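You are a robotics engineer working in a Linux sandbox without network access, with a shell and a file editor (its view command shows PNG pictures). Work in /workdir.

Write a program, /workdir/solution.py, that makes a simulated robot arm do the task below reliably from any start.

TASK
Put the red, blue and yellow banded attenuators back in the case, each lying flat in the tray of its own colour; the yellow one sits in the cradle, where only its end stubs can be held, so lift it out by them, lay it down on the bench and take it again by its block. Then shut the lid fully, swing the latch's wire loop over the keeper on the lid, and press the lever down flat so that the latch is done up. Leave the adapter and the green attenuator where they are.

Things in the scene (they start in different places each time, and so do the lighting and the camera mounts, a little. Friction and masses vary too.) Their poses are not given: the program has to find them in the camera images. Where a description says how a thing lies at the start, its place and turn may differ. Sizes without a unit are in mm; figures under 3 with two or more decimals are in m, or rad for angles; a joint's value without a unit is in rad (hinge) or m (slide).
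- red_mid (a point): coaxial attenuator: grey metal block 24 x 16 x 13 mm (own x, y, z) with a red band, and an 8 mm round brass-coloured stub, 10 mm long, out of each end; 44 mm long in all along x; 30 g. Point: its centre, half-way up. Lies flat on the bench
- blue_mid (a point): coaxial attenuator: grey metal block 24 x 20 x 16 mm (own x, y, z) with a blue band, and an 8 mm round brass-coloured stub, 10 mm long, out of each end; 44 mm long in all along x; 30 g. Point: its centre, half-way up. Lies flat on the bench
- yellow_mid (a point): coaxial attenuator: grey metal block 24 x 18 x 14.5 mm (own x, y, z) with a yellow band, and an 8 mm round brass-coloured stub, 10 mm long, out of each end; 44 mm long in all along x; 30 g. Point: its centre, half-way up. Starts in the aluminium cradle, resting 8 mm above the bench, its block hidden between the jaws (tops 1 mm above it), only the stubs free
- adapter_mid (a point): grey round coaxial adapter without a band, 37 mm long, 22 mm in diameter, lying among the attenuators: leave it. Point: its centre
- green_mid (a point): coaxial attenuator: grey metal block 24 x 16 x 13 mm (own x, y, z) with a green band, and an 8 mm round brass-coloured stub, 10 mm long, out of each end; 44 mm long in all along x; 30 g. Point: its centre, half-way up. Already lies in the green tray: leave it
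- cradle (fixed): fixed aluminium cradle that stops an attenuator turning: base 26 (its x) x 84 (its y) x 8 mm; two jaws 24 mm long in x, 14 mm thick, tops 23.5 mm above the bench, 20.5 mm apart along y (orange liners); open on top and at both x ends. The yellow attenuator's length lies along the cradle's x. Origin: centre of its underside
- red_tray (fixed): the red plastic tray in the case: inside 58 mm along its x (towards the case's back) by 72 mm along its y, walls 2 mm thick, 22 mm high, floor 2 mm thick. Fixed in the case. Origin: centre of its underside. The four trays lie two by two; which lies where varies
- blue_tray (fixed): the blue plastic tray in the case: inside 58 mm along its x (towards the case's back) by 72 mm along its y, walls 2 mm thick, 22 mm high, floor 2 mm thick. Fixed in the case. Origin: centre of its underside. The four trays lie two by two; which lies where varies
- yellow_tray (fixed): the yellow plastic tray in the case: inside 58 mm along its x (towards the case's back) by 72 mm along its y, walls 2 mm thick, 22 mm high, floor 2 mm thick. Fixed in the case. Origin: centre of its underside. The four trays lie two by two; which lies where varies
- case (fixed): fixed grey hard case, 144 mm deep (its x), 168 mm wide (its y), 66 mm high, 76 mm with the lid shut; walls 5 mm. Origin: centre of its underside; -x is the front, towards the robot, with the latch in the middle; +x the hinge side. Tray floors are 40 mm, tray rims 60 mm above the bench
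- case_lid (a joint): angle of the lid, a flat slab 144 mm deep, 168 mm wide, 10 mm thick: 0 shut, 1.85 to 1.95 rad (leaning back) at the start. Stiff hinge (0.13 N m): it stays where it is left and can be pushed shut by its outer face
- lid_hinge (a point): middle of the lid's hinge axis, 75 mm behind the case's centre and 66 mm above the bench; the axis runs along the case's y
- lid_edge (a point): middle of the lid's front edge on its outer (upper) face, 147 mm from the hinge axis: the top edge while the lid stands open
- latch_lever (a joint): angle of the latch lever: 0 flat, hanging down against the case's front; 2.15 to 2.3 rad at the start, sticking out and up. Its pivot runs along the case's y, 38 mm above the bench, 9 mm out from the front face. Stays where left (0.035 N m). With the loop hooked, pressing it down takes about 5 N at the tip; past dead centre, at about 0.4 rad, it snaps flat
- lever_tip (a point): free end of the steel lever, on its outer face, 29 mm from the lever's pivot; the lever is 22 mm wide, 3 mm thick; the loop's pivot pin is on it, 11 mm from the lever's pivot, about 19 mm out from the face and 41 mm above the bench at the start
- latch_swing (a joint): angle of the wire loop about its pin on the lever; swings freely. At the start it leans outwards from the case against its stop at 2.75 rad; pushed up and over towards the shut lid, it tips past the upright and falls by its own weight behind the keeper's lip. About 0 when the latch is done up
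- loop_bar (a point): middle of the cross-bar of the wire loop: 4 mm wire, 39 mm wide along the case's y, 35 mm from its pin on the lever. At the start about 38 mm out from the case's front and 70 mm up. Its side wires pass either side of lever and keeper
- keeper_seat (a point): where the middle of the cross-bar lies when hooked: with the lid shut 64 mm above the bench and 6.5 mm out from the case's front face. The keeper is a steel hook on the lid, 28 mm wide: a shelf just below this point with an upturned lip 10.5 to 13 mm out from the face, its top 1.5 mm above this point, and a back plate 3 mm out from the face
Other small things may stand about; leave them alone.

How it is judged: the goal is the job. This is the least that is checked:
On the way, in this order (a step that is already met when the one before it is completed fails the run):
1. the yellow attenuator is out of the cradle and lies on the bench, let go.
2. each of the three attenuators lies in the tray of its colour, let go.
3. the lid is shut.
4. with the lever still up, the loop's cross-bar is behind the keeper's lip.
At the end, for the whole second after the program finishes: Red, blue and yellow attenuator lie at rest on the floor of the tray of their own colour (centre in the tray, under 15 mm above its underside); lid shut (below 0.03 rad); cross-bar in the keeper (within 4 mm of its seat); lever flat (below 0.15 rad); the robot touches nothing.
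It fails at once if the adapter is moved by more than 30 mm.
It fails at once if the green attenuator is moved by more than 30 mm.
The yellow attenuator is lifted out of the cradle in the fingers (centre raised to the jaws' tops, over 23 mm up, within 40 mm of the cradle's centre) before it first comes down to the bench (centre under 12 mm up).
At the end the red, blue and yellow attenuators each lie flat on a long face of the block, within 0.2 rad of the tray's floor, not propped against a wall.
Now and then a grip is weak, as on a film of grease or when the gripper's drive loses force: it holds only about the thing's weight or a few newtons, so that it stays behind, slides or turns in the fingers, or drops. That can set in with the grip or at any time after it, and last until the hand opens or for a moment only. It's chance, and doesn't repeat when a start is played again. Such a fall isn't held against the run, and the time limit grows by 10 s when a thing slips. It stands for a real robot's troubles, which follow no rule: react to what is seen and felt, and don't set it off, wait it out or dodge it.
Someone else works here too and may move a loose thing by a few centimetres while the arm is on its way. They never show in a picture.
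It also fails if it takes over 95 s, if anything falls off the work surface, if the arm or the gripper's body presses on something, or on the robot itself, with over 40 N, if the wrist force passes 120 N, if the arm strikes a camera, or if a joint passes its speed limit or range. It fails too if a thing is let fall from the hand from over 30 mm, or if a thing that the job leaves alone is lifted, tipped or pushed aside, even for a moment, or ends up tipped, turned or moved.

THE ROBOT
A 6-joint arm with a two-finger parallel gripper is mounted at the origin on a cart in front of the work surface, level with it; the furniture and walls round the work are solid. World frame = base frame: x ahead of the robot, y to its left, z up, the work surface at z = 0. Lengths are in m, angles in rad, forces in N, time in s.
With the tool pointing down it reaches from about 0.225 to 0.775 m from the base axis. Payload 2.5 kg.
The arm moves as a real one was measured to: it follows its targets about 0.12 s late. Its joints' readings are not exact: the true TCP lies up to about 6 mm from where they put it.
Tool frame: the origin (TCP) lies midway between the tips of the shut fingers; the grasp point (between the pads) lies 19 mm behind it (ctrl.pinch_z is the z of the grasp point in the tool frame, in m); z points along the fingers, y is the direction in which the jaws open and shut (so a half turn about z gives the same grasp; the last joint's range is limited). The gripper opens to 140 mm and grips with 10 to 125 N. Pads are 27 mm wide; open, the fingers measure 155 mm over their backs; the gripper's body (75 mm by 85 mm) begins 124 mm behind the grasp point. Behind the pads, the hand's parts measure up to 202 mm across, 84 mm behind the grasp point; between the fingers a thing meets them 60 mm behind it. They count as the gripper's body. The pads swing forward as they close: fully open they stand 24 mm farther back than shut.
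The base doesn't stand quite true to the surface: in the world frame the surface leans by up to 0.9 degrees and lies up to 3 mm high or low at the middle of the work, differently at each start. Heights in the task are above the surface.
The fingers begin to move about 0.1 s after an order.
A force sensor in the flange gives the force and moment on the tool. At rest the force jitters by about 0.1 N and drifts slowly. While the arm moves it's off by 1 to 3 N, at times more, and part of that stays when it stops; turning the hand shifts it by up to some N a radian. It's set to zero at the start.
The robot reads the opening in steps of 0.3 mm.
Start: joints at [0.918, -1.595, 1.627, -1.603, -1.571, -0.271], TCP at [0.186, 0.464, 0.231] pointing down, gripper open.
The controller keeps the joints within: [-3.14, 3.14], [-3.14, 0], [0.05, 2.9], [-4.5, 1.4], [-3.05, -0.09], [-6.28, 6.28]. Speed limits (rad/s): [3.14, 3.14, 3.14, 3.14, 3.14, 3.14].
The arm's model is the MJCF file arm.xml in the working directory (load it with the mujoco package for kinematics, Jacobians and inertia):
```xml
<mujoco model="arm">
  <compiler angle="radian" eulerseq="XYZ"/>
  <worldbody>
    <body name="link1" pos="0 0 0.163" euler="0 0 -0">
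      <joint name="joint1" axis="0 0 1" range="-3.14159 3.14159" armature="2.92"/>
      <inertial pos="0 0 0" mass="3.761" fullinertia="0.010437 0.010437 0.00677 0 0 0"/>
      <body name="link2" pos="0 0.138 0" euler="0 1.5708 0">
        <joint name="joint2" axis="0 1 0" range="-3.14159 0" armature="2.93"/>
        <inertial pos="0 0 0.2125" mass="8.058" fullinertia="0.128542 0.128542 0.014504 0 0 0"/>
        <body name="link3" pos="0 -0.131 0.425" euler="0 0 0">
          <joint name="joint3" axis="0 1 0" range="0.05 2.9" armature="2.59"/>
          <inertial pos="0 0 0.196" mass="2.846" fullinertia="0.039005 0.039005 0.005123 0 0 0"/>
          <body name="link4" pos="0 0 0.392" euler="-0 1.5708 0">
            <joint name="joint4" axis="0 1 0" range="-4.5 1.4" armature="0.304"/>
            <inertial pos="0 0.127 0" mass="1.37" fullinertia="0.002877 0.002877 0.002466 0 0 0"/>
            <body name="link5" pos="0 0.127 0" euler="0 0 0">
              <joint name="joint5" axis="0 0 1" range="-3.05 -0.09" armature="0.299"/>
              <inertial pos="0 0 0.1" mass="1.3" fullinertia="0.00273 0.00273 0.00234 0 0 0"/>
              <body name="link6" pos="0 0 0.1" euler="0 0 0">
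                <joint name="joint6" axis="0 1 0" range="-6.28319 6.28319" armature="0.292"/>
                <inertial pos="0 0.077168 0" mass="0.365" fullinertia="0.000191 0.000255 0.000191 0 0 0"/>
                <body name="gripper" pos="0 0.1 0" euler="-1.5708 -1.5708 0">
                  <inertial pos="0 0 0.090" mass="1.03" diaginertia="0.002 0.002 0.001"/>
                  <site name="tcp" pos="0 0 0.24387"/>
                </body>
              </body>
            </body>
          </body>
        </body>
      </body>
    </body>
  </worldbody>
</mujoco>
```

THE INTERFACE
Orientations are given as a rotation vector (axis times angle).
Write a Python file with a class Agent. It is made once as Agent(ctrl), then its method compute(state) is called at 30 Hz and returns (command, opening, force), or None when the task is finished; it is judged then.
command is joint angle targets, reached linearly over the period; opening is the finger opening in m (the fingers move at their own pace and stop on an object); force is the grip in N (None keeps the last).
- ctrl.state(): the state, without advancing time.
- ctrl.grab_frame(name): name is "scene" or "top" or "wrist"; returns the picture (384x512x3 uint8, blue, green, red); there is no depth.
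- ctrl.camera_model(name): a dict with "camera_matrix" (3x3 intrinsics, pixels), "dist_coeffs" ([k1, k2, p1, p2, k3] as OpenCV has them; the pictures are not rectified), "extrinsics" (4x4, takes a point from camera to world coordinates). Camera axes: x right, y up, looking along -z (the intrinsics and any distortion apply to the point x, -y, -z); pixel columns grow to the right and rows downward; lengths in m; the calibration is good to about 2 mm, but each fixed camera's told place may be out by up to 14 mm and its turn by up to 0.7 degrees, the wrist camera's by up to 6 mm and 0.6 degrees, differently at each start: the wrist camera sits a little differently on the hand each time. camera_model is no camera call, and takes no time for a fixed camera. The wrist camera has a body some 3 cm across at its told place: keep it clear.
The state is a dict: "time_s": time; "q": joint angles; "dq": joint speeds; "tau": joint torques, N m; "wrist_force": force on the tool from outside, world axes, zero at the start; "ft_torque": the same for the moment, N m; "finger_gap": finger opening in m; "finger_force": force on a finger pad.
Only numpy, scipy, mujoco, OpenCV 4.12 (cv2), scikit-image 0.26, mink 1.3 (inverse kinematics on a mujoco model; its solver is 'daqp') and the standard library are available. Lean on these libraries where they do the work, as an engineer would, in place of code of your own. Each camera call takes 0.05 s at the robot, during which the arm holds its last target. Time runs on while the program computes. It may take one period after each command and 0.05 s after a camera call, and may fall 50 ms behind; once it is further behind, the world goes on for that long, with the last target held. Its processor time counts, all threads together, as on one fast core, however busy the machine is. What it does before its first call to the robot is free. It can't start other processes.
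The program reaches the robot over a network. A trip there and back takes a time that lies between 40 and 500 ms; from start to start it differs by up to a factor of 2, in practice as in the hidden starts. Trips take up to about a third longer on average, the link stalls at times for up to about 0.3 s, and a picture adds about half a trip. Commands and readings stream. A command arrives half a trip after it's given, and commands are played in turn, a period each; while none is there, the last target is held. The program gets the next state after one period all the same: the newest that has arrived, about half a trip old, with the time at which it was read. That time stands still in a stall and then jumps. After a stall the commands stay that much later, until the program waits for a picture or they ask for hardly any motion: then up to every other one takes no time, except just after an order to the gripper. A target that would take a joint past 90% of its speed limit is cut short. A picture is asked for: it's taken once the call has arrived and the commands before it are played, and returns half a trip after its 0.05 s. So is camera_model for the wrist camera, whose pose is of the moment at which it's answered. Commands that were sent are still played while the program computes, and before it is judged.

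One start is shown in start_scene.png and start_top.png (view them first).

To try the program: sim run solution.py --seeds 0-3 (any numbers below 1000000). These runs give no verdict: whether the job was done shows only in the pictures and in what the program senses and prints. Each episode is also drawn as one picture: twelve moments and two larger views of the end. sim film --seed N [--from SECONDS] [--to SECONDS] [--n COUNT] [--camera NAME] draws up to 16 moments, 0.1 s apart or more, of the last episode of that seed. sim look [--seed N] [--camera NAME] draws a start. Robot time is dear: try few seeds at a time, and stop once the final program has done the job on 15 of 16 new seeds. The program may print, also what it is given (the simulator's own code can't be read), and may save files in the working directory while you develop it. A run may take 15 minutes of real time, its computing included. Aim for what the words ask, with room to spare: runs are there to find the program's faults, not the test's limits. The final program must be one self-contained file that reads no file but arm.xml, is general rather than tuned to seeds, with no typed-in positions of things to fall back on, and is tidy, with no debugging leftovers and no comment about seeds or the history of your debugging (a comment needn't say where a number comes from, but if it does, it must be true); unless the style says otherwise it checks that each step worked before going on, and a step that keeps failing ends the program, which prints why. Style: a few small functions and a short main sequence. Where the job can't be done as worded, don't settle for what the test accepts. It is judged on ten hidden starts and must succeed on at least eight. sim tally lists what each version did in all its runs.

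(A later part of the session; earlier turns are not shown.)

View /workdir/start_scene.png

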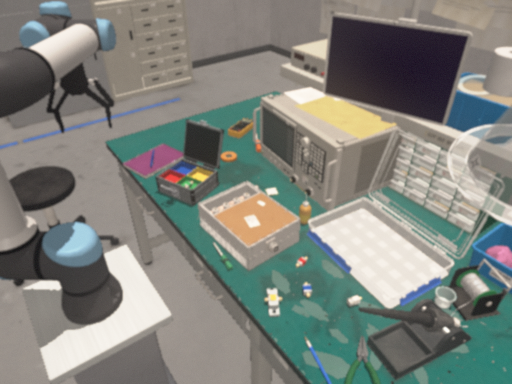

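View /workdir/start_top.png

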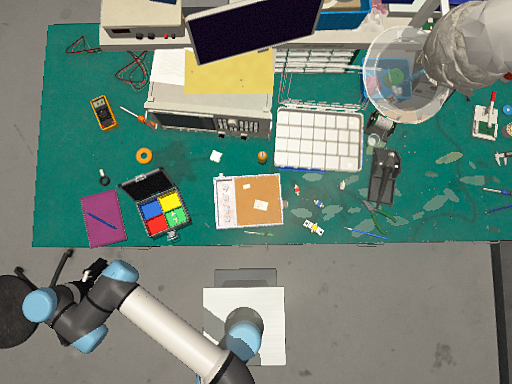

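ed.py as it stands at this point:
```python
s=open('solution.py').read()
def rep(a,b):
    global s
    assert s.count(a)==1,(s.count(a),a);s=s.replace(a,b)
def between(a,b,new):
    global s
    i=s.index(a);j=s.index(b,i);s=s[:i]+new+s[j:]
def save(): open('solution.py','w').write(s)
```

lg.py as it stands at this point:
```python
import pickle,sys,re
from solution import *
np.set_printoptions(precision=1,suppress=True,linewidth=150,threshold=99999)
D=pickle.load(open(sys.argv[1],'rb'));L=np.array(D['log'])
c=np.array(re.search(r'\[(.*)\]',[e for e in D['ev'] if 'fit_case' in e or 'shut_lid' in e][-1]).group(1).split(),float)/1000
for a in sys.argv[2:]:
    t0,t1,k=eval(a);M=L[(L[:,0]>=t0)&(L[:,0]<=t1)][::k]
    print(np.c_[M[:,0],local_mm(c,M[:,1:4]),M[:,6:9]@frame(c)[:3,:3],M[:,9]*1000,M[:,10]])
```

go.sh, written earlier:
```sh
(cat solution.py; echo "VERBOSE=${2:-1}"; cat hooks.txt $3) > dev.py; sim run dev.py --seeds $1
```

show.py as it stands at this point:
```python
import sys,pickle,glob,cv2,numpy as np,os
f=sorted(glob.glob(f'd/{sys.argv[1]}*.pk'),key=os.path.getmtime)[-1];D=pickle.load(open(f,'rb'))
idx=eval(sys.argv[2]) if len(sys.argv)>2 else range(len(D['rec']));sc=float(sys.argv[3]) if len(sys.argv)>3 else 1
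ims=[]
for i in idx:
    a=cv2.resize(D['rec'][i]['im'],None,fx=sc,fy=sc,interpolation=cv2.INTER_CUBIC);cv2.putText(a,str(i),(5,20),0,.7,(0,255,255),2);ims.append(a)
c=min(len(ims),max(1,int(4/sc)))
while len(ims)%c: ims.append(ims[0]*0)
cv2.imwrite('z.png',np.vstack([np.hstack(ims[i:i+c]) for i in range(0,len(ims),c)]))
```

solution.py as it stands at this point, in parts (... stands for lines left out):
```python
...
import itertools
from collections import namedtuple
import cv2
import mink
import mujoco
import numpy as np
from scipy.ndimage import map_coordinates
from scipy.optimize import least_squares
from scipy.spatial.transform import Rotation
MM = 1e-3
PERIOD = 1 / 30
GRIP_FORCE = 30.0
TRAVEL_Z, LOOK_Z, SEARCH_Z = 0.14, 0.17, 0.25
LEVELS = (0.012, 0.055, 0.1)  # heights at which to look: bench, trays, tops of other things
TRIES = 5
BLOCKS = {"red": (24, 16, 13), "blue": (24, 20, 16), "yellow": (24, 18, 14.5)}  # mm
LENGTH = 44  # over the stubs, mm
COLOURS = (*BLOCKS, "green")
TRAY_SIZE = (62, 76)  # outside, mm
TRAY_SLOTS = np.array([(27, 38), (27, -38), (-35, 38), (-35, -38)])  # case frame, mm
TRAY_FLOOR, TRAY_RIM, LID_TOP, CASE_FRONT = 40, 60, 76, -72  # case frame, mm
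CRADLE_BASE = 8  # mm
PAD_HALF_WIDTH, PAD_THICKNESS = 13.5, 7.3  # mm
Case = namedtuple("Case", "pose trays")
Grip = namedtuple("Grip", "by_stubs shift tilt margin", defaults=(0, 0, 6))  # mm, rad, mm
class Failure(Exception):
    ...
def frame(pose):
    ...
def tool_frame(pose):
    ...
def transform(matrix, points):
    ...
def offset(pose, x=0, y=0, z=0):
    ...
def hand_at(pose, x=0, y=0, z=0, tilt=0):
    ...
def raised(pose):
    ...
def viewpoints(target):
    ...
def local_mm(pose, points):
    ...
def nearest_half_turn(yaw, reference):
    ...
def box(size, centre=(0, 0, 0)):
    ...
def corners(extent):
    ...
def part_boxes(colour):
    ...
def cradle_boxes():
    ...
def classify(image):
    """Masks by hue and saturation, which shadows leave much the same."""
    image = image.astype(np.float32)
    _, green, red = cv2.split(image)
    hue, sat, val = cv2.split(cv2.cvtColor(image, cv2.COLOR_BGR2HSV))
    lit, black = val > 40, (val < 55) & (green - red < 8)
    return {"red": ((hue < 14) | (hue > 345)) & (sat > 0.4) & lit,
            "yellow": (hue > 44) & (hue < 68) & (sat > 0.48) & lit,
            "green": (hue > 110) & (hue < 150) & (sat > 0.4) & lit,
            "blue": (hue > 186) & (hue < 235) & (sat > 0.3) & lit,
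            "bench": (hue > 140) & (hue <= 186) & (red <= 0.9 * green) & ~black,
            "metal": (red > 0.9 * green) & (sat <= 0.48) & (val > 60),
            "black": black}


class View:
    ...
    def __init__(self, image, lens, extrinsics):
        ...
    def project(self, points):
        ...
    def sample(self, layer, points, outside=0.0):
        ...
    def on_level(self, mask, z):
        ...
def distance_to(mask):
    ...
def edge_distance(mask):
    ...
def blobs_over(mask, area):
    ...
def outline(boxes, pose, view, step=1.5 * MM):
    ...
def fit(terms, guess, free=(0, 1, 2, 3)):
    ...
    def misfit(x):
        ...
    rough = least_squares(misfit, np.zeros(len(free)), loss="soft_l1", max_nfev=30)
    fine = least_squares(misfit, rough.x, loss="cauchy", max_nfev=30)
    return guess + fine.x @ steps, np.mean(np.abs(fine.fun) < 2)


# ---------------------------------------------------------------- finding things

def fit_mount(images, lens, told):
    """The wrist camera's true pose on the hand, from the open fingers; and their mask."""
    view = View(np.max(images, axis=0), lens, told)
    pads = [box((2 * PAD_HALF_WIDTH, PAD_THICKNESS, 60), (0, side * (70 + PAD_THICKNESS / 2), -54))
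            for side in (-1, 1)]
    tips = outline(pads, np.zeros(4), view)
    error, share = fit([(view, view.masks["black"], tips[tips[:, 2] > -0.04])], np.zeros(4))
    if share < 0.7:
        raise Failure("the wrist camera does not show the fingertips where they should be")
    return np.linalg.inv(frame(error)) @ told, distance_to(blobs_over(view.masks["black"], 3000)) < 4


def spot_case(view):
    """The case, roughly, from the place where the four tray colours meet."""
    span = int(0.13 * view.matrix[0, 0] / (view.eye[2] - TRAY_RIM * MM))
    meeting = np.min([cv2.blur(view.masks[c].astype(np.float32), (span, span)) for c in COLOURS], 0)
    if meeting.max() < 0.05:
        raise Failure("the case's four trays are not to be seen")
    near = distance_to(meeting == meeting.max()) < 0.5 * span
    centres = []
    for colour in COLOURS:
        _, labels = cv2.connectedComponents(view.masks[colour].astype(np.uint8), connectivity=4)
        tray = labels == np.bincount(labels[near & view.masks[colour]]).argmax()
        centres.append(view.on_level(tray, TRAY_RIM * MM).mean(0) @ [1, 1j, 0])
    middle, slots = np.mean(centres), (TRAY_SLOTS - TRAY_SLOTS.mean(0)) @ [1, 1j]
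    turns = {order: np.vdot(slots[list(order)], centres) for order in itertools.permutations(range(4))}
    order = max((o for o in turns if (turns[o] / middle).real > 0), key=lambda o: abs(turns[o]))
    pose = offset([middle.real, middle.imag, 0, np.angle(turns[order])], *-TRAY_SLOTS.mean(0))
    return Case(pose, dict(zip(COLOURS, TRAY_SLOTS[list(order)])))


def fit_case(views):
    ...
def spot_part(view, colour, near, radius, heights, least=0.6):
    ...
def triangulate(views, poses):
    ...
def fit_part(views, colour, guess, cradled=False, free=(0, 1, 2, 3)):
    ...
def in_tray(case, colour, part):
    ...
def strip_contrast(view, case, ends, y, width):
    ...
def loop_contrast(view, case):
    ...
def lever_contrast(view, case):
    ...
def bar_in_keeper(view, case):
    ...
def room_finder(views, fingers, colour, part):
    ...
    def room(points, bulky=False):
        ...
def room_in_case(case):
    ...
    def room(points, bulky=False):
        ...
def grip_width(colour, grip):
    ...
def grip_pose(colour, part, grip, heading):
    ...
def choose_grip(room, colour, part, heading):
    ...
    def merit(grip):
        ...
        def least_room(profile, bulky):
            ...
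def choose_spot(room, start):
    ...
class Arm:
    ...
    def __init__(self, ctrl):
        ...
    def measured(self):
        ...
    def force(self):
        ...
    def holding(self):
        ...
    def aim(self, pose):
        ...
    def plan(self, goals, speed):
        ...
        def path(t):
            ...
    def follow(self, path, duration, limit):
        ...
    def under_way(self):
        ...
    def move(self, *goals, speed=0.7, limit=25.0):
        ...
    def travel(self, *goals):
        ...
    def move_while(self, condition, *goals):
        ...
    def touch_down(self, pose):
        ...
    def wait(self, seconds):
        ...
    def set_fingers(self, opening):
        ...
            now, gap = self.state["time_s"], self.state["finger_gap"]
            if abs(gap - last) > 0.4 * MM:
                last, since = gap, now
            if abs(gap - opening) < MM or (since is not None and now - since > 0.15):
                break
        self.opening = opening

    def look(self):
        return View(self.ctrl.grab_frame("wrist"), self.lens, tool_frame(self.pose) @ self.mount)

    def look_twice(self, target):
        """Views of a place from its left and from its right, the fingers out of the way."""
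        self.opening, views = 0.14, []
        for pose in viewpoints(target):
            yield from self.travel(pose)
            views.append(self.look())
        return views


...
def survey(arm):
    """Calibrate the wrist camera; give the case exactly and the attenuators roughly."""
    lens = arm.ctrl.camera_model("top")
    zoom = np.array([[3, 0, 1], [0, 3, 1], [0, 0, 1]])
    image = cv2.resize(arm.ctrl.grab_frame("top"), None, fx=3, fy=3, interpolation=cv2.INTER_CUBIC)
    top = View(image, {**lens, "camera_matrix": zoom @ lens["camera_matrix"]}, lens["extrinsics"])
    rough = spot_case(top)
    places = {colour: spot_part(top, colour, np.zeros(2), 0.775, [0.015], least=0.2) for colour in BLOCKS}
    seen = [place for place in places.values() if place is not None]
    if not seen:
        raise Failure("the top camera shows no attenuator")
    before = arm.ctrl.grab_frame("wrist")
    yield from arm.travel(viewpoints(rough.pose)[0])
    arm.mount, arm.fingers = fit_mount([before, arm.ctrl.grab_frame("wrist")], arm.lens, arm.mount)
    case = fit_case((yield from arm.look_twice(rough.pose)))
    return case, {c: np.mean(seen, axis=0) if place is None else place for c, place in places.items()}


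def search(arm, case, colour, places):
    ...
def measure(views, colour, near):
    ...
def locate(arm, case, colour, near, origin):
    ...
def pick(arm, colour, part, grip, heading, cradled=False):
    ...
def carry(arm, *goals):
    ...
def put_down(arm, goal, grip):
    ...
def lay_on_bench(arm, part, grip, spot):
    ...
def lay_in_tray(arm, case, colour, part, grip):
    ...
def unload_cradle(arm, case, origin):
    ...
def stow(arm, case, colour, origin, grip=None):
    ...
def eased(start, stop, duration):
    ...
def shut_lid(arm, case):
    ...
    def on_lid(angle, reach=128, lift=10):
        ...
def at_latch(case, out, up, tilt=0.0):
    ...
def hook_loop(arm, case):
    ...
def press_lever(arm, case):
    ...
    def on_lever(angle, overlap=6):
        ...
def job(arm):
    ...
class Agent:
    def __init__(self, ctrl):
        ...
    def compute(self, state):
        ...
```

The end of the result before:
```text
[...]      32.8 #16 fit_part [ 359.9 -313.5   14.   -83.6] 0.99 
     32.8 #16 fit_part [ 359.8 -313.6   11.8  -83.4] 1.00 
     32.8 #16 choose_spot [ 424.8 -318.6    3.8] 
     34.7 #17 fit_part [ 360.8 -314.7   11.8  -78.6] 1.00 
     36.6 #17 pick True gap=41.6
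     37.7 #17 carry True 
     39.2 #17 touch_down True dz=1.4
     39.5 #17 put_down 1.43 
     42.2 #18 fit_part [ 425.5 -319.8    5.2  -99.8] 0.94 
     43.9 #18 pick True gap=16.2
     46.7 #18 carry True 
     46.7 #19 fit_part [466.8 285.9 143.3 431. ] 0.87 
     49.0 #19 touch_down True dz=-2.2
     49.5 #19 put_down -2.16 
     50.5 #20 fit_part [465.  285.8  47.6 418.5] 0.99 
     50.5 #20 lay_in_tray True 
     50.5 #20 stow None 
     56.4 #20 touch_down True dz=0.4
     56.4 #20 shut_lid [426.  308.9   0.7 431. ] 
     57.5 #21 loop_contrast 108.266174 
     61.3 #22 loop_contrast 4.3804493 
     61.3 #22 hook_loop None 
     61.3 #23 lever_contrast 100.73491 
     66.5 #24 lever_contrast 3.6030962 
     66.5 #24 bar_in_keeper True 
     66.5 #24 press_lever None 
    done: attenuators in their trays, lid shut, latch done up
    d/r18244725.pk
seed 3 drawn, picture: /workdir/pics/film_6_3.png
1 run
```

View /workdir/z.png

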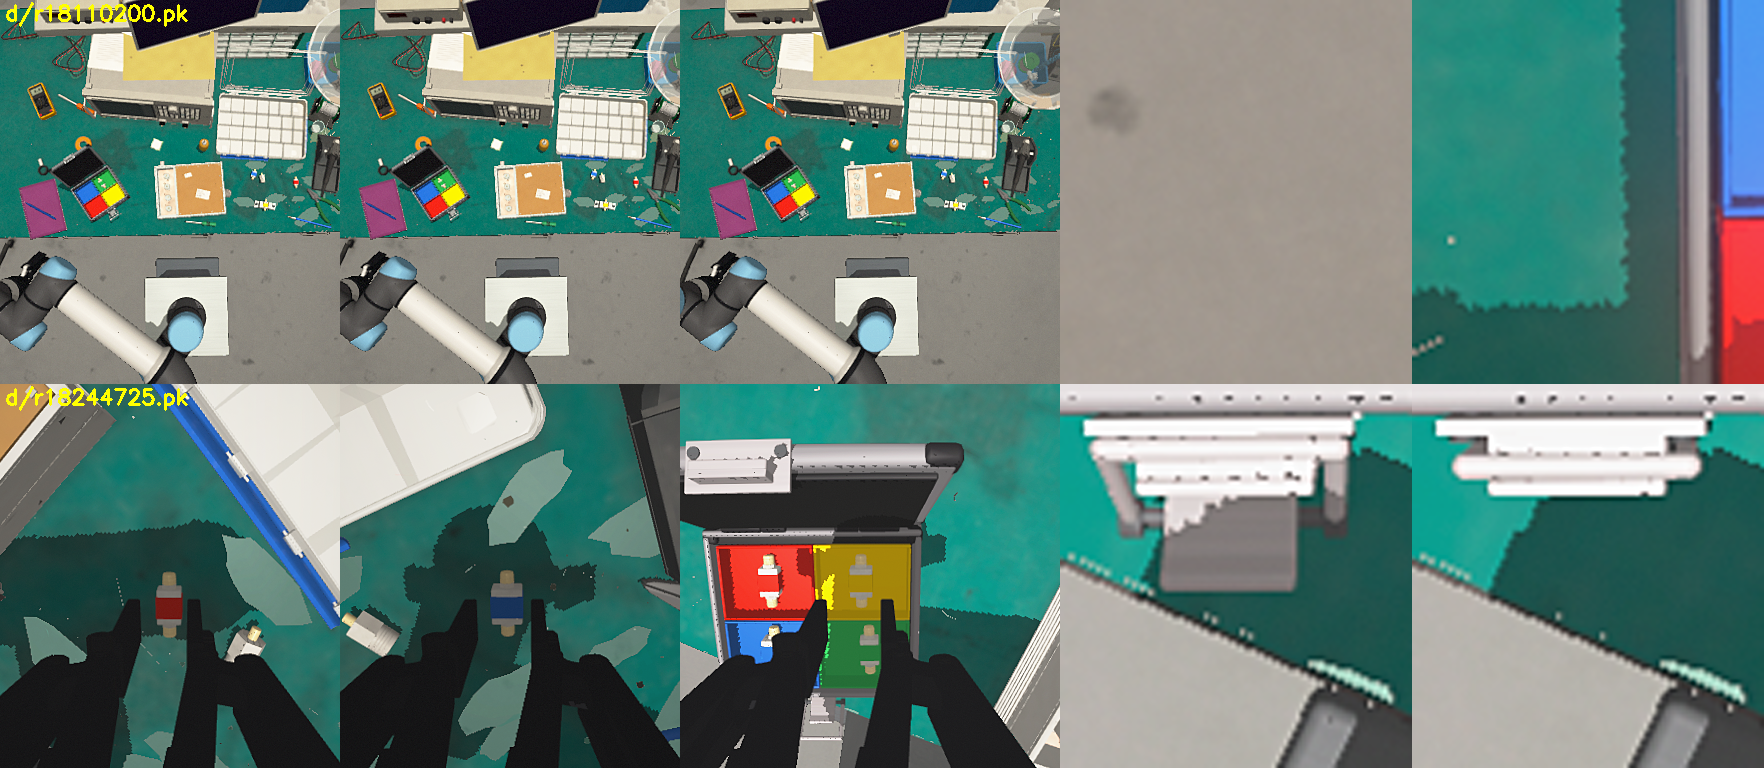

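```bash
cd /workdir; cat > a4.py <<'E'
import pickle,glob
import solution as S
from solution import *
np.set_printoptions(precision=2,suppress=True)
f0=S.fit
def fit(t,g,free=(0,1,2,3)):
    r=f0(t,g,free);print(g*1000,r[0]*1000,r[1]);return r
S.fit=fit
for f in sorted(glob.glob('d/r*.pk')):
    R=pickle.load(open(f,'rb'))['rec']
    try: fit_mount([R[1]['im'],R[2]['im']],R[1]['lens'],np.linalg.inv(tool_frame(R[1]['pose']))@R[1]['E'])
    except Failure:
        m=np.maximum(R[1]['im'],R[2]['im']);cv2.imwrite('z.png',np.hstack([R[1]['im'],R[2]['im'],np.dstack([classify(m)['black']*255]*3).astype('u1')]))
E
python a4.py
```

View /workdir/z.png

```text
[0. 0. 0. 0.] [-3.36  0.89 -4.16 -5.3 ] 1.0
[0. 0. 0. 0.] [-4.07  0.91 -0.89 11.06] 1.0
[0. 0. 0. 0.] [ -4.49   2.45 -19.62 107.94] 0.6666666666666666
[0. 0. 0. 0.] [ 0.42 -0.53 -4.71  0.18] 1.0
```

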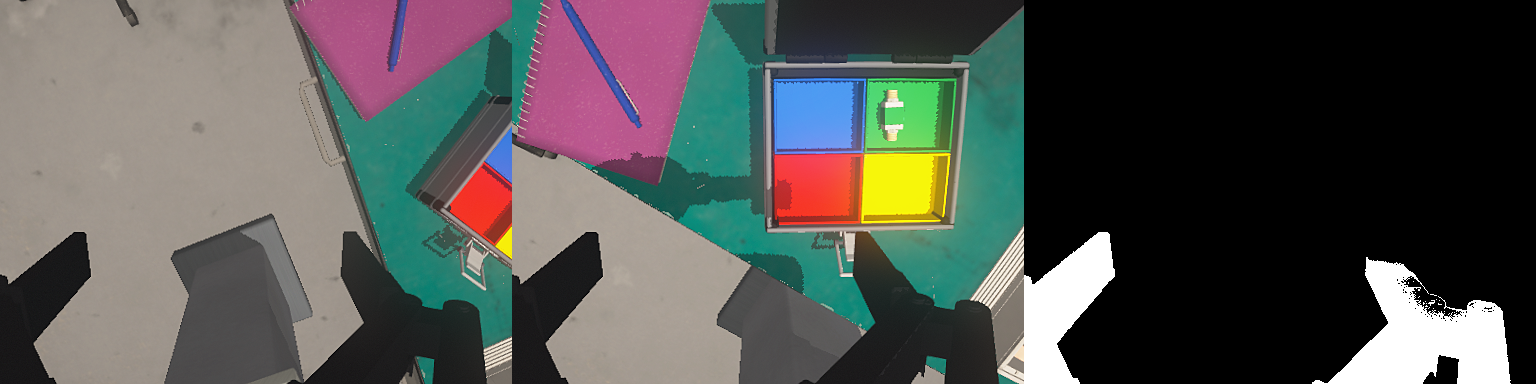

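```bash
cd /workdir; python - <<'E'
from ed import *
between('def fit_mount','def spot_case','''def finger_mask(images):
    """The pixels that stay dark while the hand moves."""
    brightness = np.median(np.max(images, axis=-1), axis=0)
    dark, usual = np.percentile(brightness, [4, 55])
    return blobs_over(brightness < dark + 0.3 * (usual - dark), 3000)


def fit_mount(view, fingers):
    """The correction to the camera's pose on the hand, from where the open fingertips appear."""
    pads = [box((2 * PAD_HALF_WIDTH, PAD_THICKNESS, 60), (0, side * (70 + PAD_THICKNESS / 2), -54))
            for side in (-1, 1)]
    tips = outline(pads, np.zeros(4), view)
    error, share = fit([(view, fingers, tips[tips[:, 2] > -0.04])], np.zeros(4))
    if share < 0.6 or np.abs(error[:3]).max() > 12 * MM:
        raise Failure("the wrist camera does not show the fingertips where they should be")
    return np.linalg.inv(frame(error))


''')
between('    before = arm.ctrl.grab','    return case, {c','''    first = View(arm.ctrl.grab_frame("wrist"), arm.lens, arm.mount)
    images = [view.image for view in (yield from arm.look_twice(rough.pose))]
    arm.fingers = finger_mask([first.image, *images])
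    arm.mount = fit_mount(first, arm.fingers) @ arm.mount
    case = fit_case([arm.view(image, pose) for image, pose in zip(images, viewpoints(rough.pose))])
''')
between('    def look(self)','    def look_twice','''    def view(self, image, pose):
        return View(image, self.lens, tool_frame(pose) @ self.mount)

    def look(self):
        return self.view(self.ctrl.grab_frame("wrist"), self.pose)

''')
rep('''    lit, black = val > 40, (val < 55) & (green - red < 8)''','    lit = val > 40')
rep('(red <= 0.9 * green) & ~black','(red <= 0.9 * green) & (green - red > 8)')
rep(''' & (val > 60),
            "black": black}''',' & (val > 60)}')
save()
E
cat > a4.py <<'E'
import pickle,glob
import solution as S
from solution import *
np.set_printoptions(precision=2,suppress=True)
f0=S.fit
def fit(t,g,free=(0,1,2,3)):
    r=f0(t,g,free);print(g*1000,r[0]*1000,r[1]);return r
S.fit=fit
for f in sorted(glob.glob('d/r*.pk')):
    R=pickle.load(open(f,'rb'))['rec']
    fit_mount(View(R[1]['im'],R[1]['lens'],np.linalg.inv(tool_frame(R[1]['pose']))@R[1]['E']),finger_mask([r['im'] for r in R[1:3]+R[4:5]]))
E
cat > masks.py <<'E'
import sys,pickle,glob,os
from solution import *
f=sorted(glob.glob(f'd/{sys.argv[1]}*.pk'),key=os.path.getmtime)[-1];R=pickle.load(open(f,'rb'))['rec'];o=[]
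for i in eval(sys.argv[2]):
    im=R[i]['im'];m=np.zeros_like(im);M=classify(im)
    for k,c in dict(red=(0,0,255),yellow=(0,255,255),green=(0,255,0),blue=(255,0,0),bench=(90,90,0),metal=(255,255,255)).items(): m[M[k]]=c
    o.append(np.hstack([im,m]))
if len(o)%2:o.append(o[0]*0)
cv2.imwrite('z.png',np.vstack([np.hstack(o[i:i+2]) for i in range(0,len(o),2)]))
E
python a4.py && sh go.sh 1; python masks.py r 3,8,9,10,11,13,-2,-1
```

View /workdir/z.png

```text
[0. 0. 0. 0.] [-3.13  0.89 -4.   -2.76] 1.0
[0. 0. 0. 0.] [-4.    0.87 -0.77  9.34] 1.0
[0. 0. 0. 0.] [-2.98 -4.42 -3.23  6.81] 0.8095238095238095
[0. 0. 0. 0.] [ 0.47 -0.65 -4.41 -1.8 ] 1.0
seed 1: ran (68.16 s, 0.61 s of it while the program computed)
  peaks (forces smoothed over 0.04 s; joint_speed as a share of its limit): {'wrist_N': 14.16, 'joint_speed': 0.69}
  printed:
      0.0 #0 spot_part [ 502.  -418.    15.   174.5] 
      0.0 #0 spot_part [ 536.5 -253.8   15.  2792.5] 
      0.0 #0 spot_part [ 415.5 -296.8   15.     0. ] 
      3.0 #3 fit_mount [2.5 4.5 2.9] 
      3.0 #3 fit_case [482.7 321.7   2.2 580.7] 
      6.3 #5 spot_part [ 512.4 -441.1   12.     0. ] 
      6.3 #5 spot_part [ 511.5 -443.    12.     0. ] 
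      6.3 #5 fit_part [ 511.4 -444.8   10.     3.1] 1.00 
      6.3 #5 choose_grip (True, 0, 0, 6) 
      8.1 #6 fit_part [ 512.  -445.1   10.     5.1] 1.00 
      9.8 #6 pick True gap=41.6
     13.2 #6 carry True 
     13.2 #7 fit_part [ 432.4  334.1  145.  2151.5] 0.98 
     15.2 #7 touch_down True dz=1.2
     15.5 #7 put_down 1.25 
     16.5 #8 fit_part [ 431.5  334.1   48.7 2145.7] 1.00 
     16.5 #8 lay_in_tray True 
     16.5 #8 stow None 
     19.5 #10 spot_part [ 548.5 -275.7   12.  2792.5] 
     19.5 #10 spot_part [ 548.3 -275.    12.  2792.5] 
     19.5 #10 fit_part [ 546.8 -277.7   10.8 2848.9] 1.00 
     19.5 #10 choose_grip (False, 0, 0, 6) 
     21.3 #11 fit_part [ 547.9 -278.5   10.8 2833.7] 0.97 
     23.1 #11 pick True gap=18.3
     25.9 #11 carry True 
     25.9 #12 fit_part [485.  368.2 144.  580.7] 0.75 
     27.8 #12 touch_down True dz=1.1
     28.3 #12 put_down 1.12 
     29.3 #13 fit_part [483.1 367.9  50.2 577.1] 0.99 
     29.3 #13 lay_in_tray True 
     29.3 #13 stow None 
     32.5 #15 spot_part [ 425.6 -317.6   12.  2967.1] 
     32.5 #15 spot_part [ 421.3 -316.    12.  2967.1] 
     32.5 #15 fit_part [ 423.6 -317.3   19.8 2983.8] 0.96 
     32.5 #15 fit_part [ 423.3 -317.6   18.6 2981. ] 1.00 
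     32.5 #15 choose_spot [ 483.3 -377.6   10.6] 
     34.2 #16 fit_part [ 424.  -318.6   18.6 2979.7] 0.99 
     36.1 #16 pick True gap=41.6
     37.2 #16 carry True 
     38.8 #16 touch_down True dz=0.0
     39.4 #16 put_down 0.03 
     42.3 #17 fit_part [ 484.1 -378.8   10.7 2968.9] 0.98 
     44.1 #17 pick True gap=16.2
     47.2 #17 carry True 
     47.2 #18 fit_part [474.5 270.6 143.3 580.7] 0.81 
     49.1 #18 touch_down True dz=0.7
     49.6 #18 put_down 0.72 
     50.5 #19 fit_part [473.3 270.5  49.5 582.7] 0.99 
     50.5 #19 lay_in_tray True 
     50.5 #19 stow None 
     56.5 #19 touch_down True dz=1.2
     56.5 #19 shut_lid [482.7 321.7   3.4 580.7] 
     57.6 #20 loop_contrast 172.74185 
     61.5 #21 loop_contrast 4.026796 
     61.5 #21 hook_loop None 
     61.5 #22 lever_contrast 119.931366 
     66.7 #23 lever_contrast 10.645153 
     66.7 #23 bar_in_keeper True 
     66.7 #23 press_lever None 
    done: attenuators in their trays, lid shut, latch done up
    d/r18435640.pk
seed 1 drawn, picture: /workdir/pics/film_7_1.png
1 run
```

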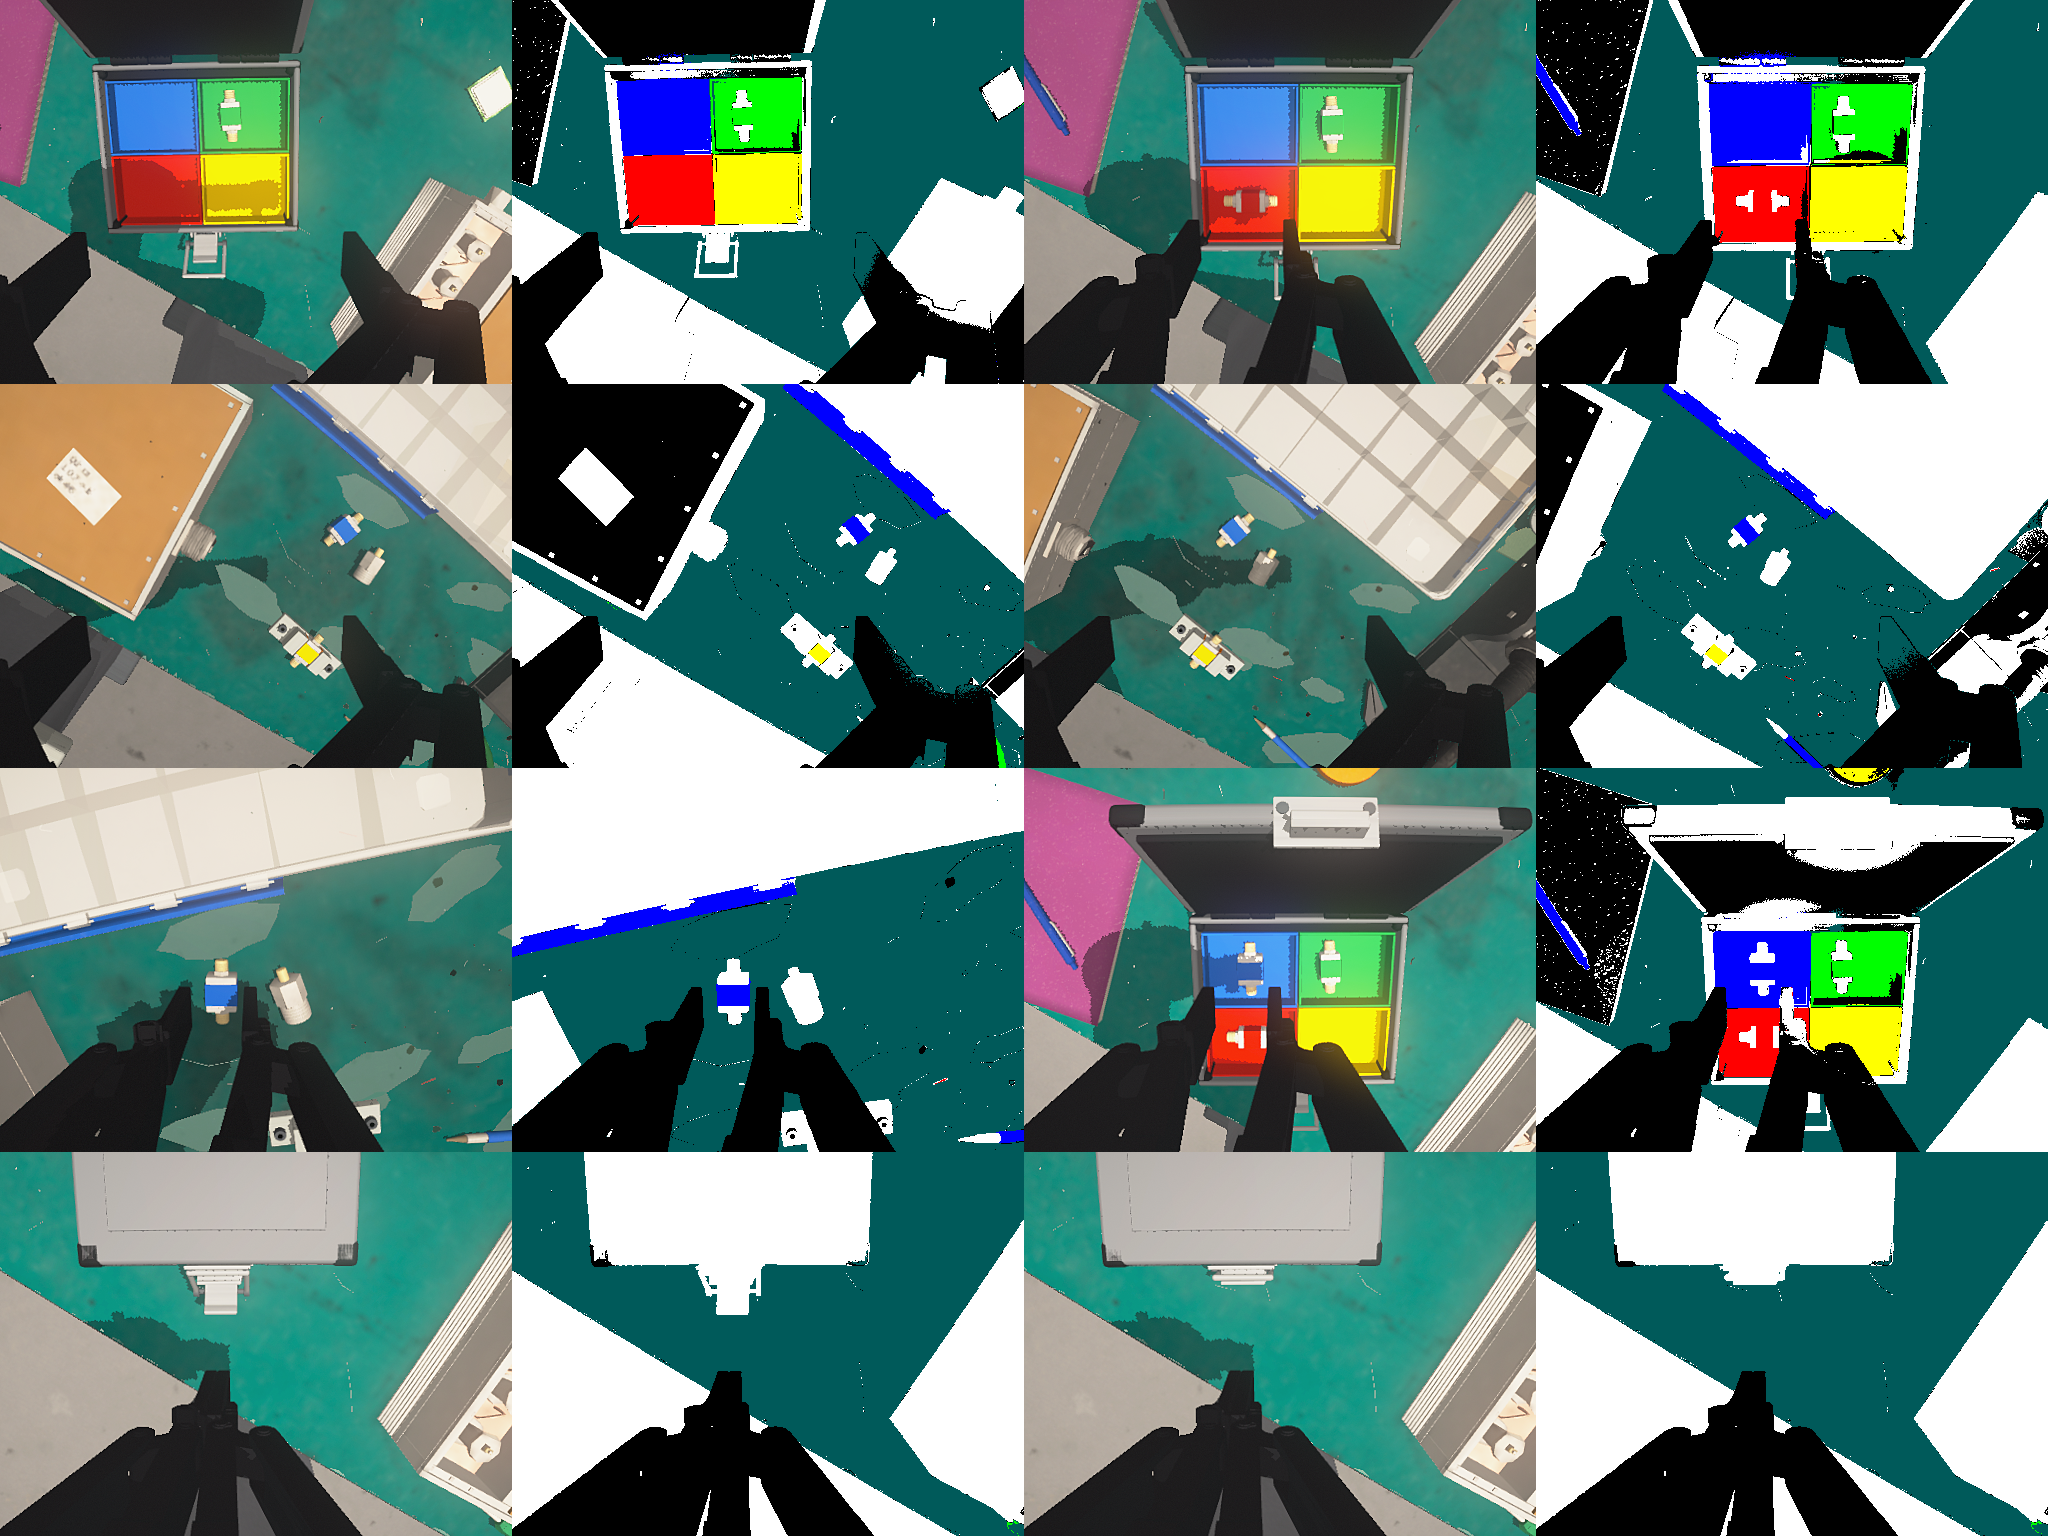

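```bash
cd /workdir; python lg.py d/r18244725.pk 21.5,22.9,2 26.5,28.4,2 ; python - <<'E'
from ed import *
rep('(hue > 110) & (hue < 150)','(hue > 85) & (hue < 150)')
rep('''    lit = val > 40
''','''    lit, pale = val > 40, (hue > 100) & (sat < 0.35)
''')
rep('"bench": (hue > 140) &','"bench": ((hue > 140) | pale) &')
between('def finger_mask','def spot_case','''def fit_mount(view, images):
    """Find the open fingers, which stay dark while the hand moves. The view is in the tool frame.

    Gives the correction to the camera's pose on the hand, and the fingers' mask.
    """
    pads = [box((2 * PAD_HALF_WIDTH, PAD_THICKNESS, 60), (0, side * (70 + PAD_THICKNESS / 2), -54))
            for side in (-1, 1)]
    tips = outline(pads, np.zeros(4), view)
    brightness = np.median(np.max([view.image, *images], axis=-1), axis=0)
    dark, usual = np.percentile(brightness, [4, 55])
    for level in (0.3, 0.4, 0.2, 0.5):
        fingers = blobs_over(brightness < dark + level * (usual - dark), 3000)
        error, share = fit([(view, fingers, tips[tips[:, 2] > -0.04])], np.zeros(4))
        if share > 0.85 and np.abs(error[:3]).max() < 12 * MM:
            return np.linalg.inv(frame(error)), fingers
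    raise Failure("the wrist camera does not show the fingertips where they should be")


''')
between('    arm.fingers = finger_mask','    case = fit_case','''    correction, arm.fingers = fit_mount(first, images)
    arm.mount = correction @ arm.mount
''')
save()
E
sed -i "s/finger_mask(.*/[r['im'] for r in (R[2:4] if f>'d\/r183' else R[2:3]+R[4:5])]) if len(R)>4 else 0/" a4.py; python a4.py
```

```text
[[  21.5 -214.9 -685.3    4.5   -0.4   -1.     0.2   32.1    0. ]
 [  21.6 -214.8 -685.3    3.8   -1.1   -1.    -0.3   32.1    0. ]
 [  21.6 -214.8 -685.3    3.7   -0.7   -1.3   -0.6   32.1    0. ]
 [  21.7 -214.8 -685.3    3.7   -0.3   -1.5   -0.3   32.1    0. ]
 [  21.8 -214.8 -685.3    3.7   -0.5   -1.2   -0.1   32.1    0. ]
 [  21.8 -214.8 -685.3    3.7   -0.6   -1.6    0.2   32.1    0. ]
 [  21.9 -214.8 -685.3    3.7   -0.4   -1.4   -0.    32.1    0. ]
 [  22.  -214.8 -685.3    3.7   -0.5   -1.4    0.2   32.1    0. ]
 [  22.  -214.8 -685.3    3.7   -0.5   -1.2    0.2   29.9    0. ]
 [  22.1 -214.8 -685.3    3.7   -0.5   -1.4    0.2   26.2    0. ]
 [  22.2 -214.8 -685.3    3.7   -0.5   -1.3    0.3   23.3    0. ]
 [  22.2 -214.8 -685.3    3.7   -0.4   -1.4   -0.1   20.7    0. ]
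 [  22.3 -214.8 -685.3    3.7   -0.8   -0.5    3.1   18.3   26.7]
 [  22.4 -214.8 -685.3    3.7   -0.4   -1.2    1.8   18.3   29.3]
 [  22.4 -214.8 -685.3    3.7   -0.5   -1.1    1.7   18.3   29.3]
 [  22.5 -214.8 -685.3    3.9   -0.6   -1.     1.9   18.3   29.3]
 [  22.6 -214.8 -685.3    7.1   -0.6   -1.1    1.9   18.3   29.3]
 [  22.6 -214.8 -685.3   16.9   -0.3   -1.5   -0.    18.3   29.2]
 [  22.7 -214.8 -685.3   33.9   -0.5   -1.3   -1.2   18.3   29.2]
 [  22.8 -214.8 -685.3   56.3   -0.    -0.8   -3.2   18.3   29.2]
 [  22.8 -214.8 -685.3   81.    -0.2   -1.5   -3.3   18.3   29.2]]
[[ 26.5 -35.2  38.   46.6  -0.4  -0.9  -1.7  19.3   9.4]
 [ 26.6 -35.2  38.   46.6  -0.2  -1.3  -1.3  19.3   9.4]
 [ 26.7 -35.2  38.   46.6   0.1  -1.1  -0.9  19.3   9.4]
 [ 26.7 -35.2  38.   46.6  -0.3  -1.1  -0.8  19.3   9.4]
 [ 26.8 -35.2  38.   46.4  -0.1  -1.1  -0.6  19.3   9.4]
 [ 26.9 -35.2  38.   45.9  -0.2  -1.1  -0.7  19.3   9.4]
 [ 26.9 -35.2  38.   45.5  -0.1  -1.2  -0.6  19.3   9.4]
 [ 27.  -35.2  38.   45.   -0.1  -1.2  -0.5  19.3   9.4]
 [ 27.1 -35.2  38.   44.5  -0.2  -1.3  -0.6  19.3   9.4]
 [ 27.1 -35.2  38.   44.1  -0.4  -1.1  -0.5  19.3   9.4]
 [ 27.2 -35.2  38.   43.6  -0.5  -1.   -0.9  19.3   9.4]
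 [ 27.3 -35.2  38.   43.1  -0.4  -1.   -1.   19.3   9.4]
 [ 27.3 -35.2  38.   42.7  -0.5  -1.   -0.   19.3   9.5]
 [ 27.4 -35.2  38.   42.2  -0.1  -0.8   0.5  19.3   9.5]
 [ 27.5 -35.2  38.   41.7  -0.3  -0.6   0.5  19.3   9.4]
 [ 27.5 -35.2  38.   41.3  -0.5  -0.7   0.5  19.3   9.4]
 [ 27.6 -35.2  38.   40.8  -0.1  -1.    0.2  19.3   9.4]
 [ 27.7 -35.2  38.   40.3  -0.4  -1.2   0.6  19.3   9.4]
 [ 27.7 -35.2  38.   39.9  -0.1  -1.3   0.6  19.3   9.4]
 [ 27.8 -35.2  38.   39.4  -0.4  -1.1   0.7  19.6   9.4]
 [ 27.9 -35.2  38.   38.9  -0.4  -1.3   0.7  19.6   9.4]
 [ 27.9 -35.2  38.   38.9  -0.6  -1.4   6.2  19.6  10.8]
 [ 28.  -35.   38.   40.   -1.3  -1.2  10.2  19.6  10.8]
 [ 28.1 -35.   38.   40.   -0.4  -1.2   8.5  19.9   8.8]
 [ 28.1 -35.   38.   40.   -0.1  -0.9   2.2  19.9   5.2]
 [ 28.2 -35.   38.   40.   -0.2  -1.1   1.2  19.9   4.5]
 [ 28.3 -35.   38.   40.   -0.3  -1.    0.9  19.9   5.2]
 [ 28.3 -35.   38.   40.   -0.2  -0.8   1.1  19.6   9. ]
 [ 28.4 -35.   38.   40.   -0.1  -1.1   1.   19.6   9.4]]
[0. 0. 0. 0.] [-3.13  0.89 -4.   -2.76] 1.0
[0. 0. 0. 0.] [-4.    0.87 -0.77  9.34] 1.0
[0. 0. 0. 0.] [ 0.47 -0.65 -4.41 -1.8 ] 1.0
[0. 0. 0. 0.] [-2.47 -4.54 -2.92 -2.8 ] 1.0
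```

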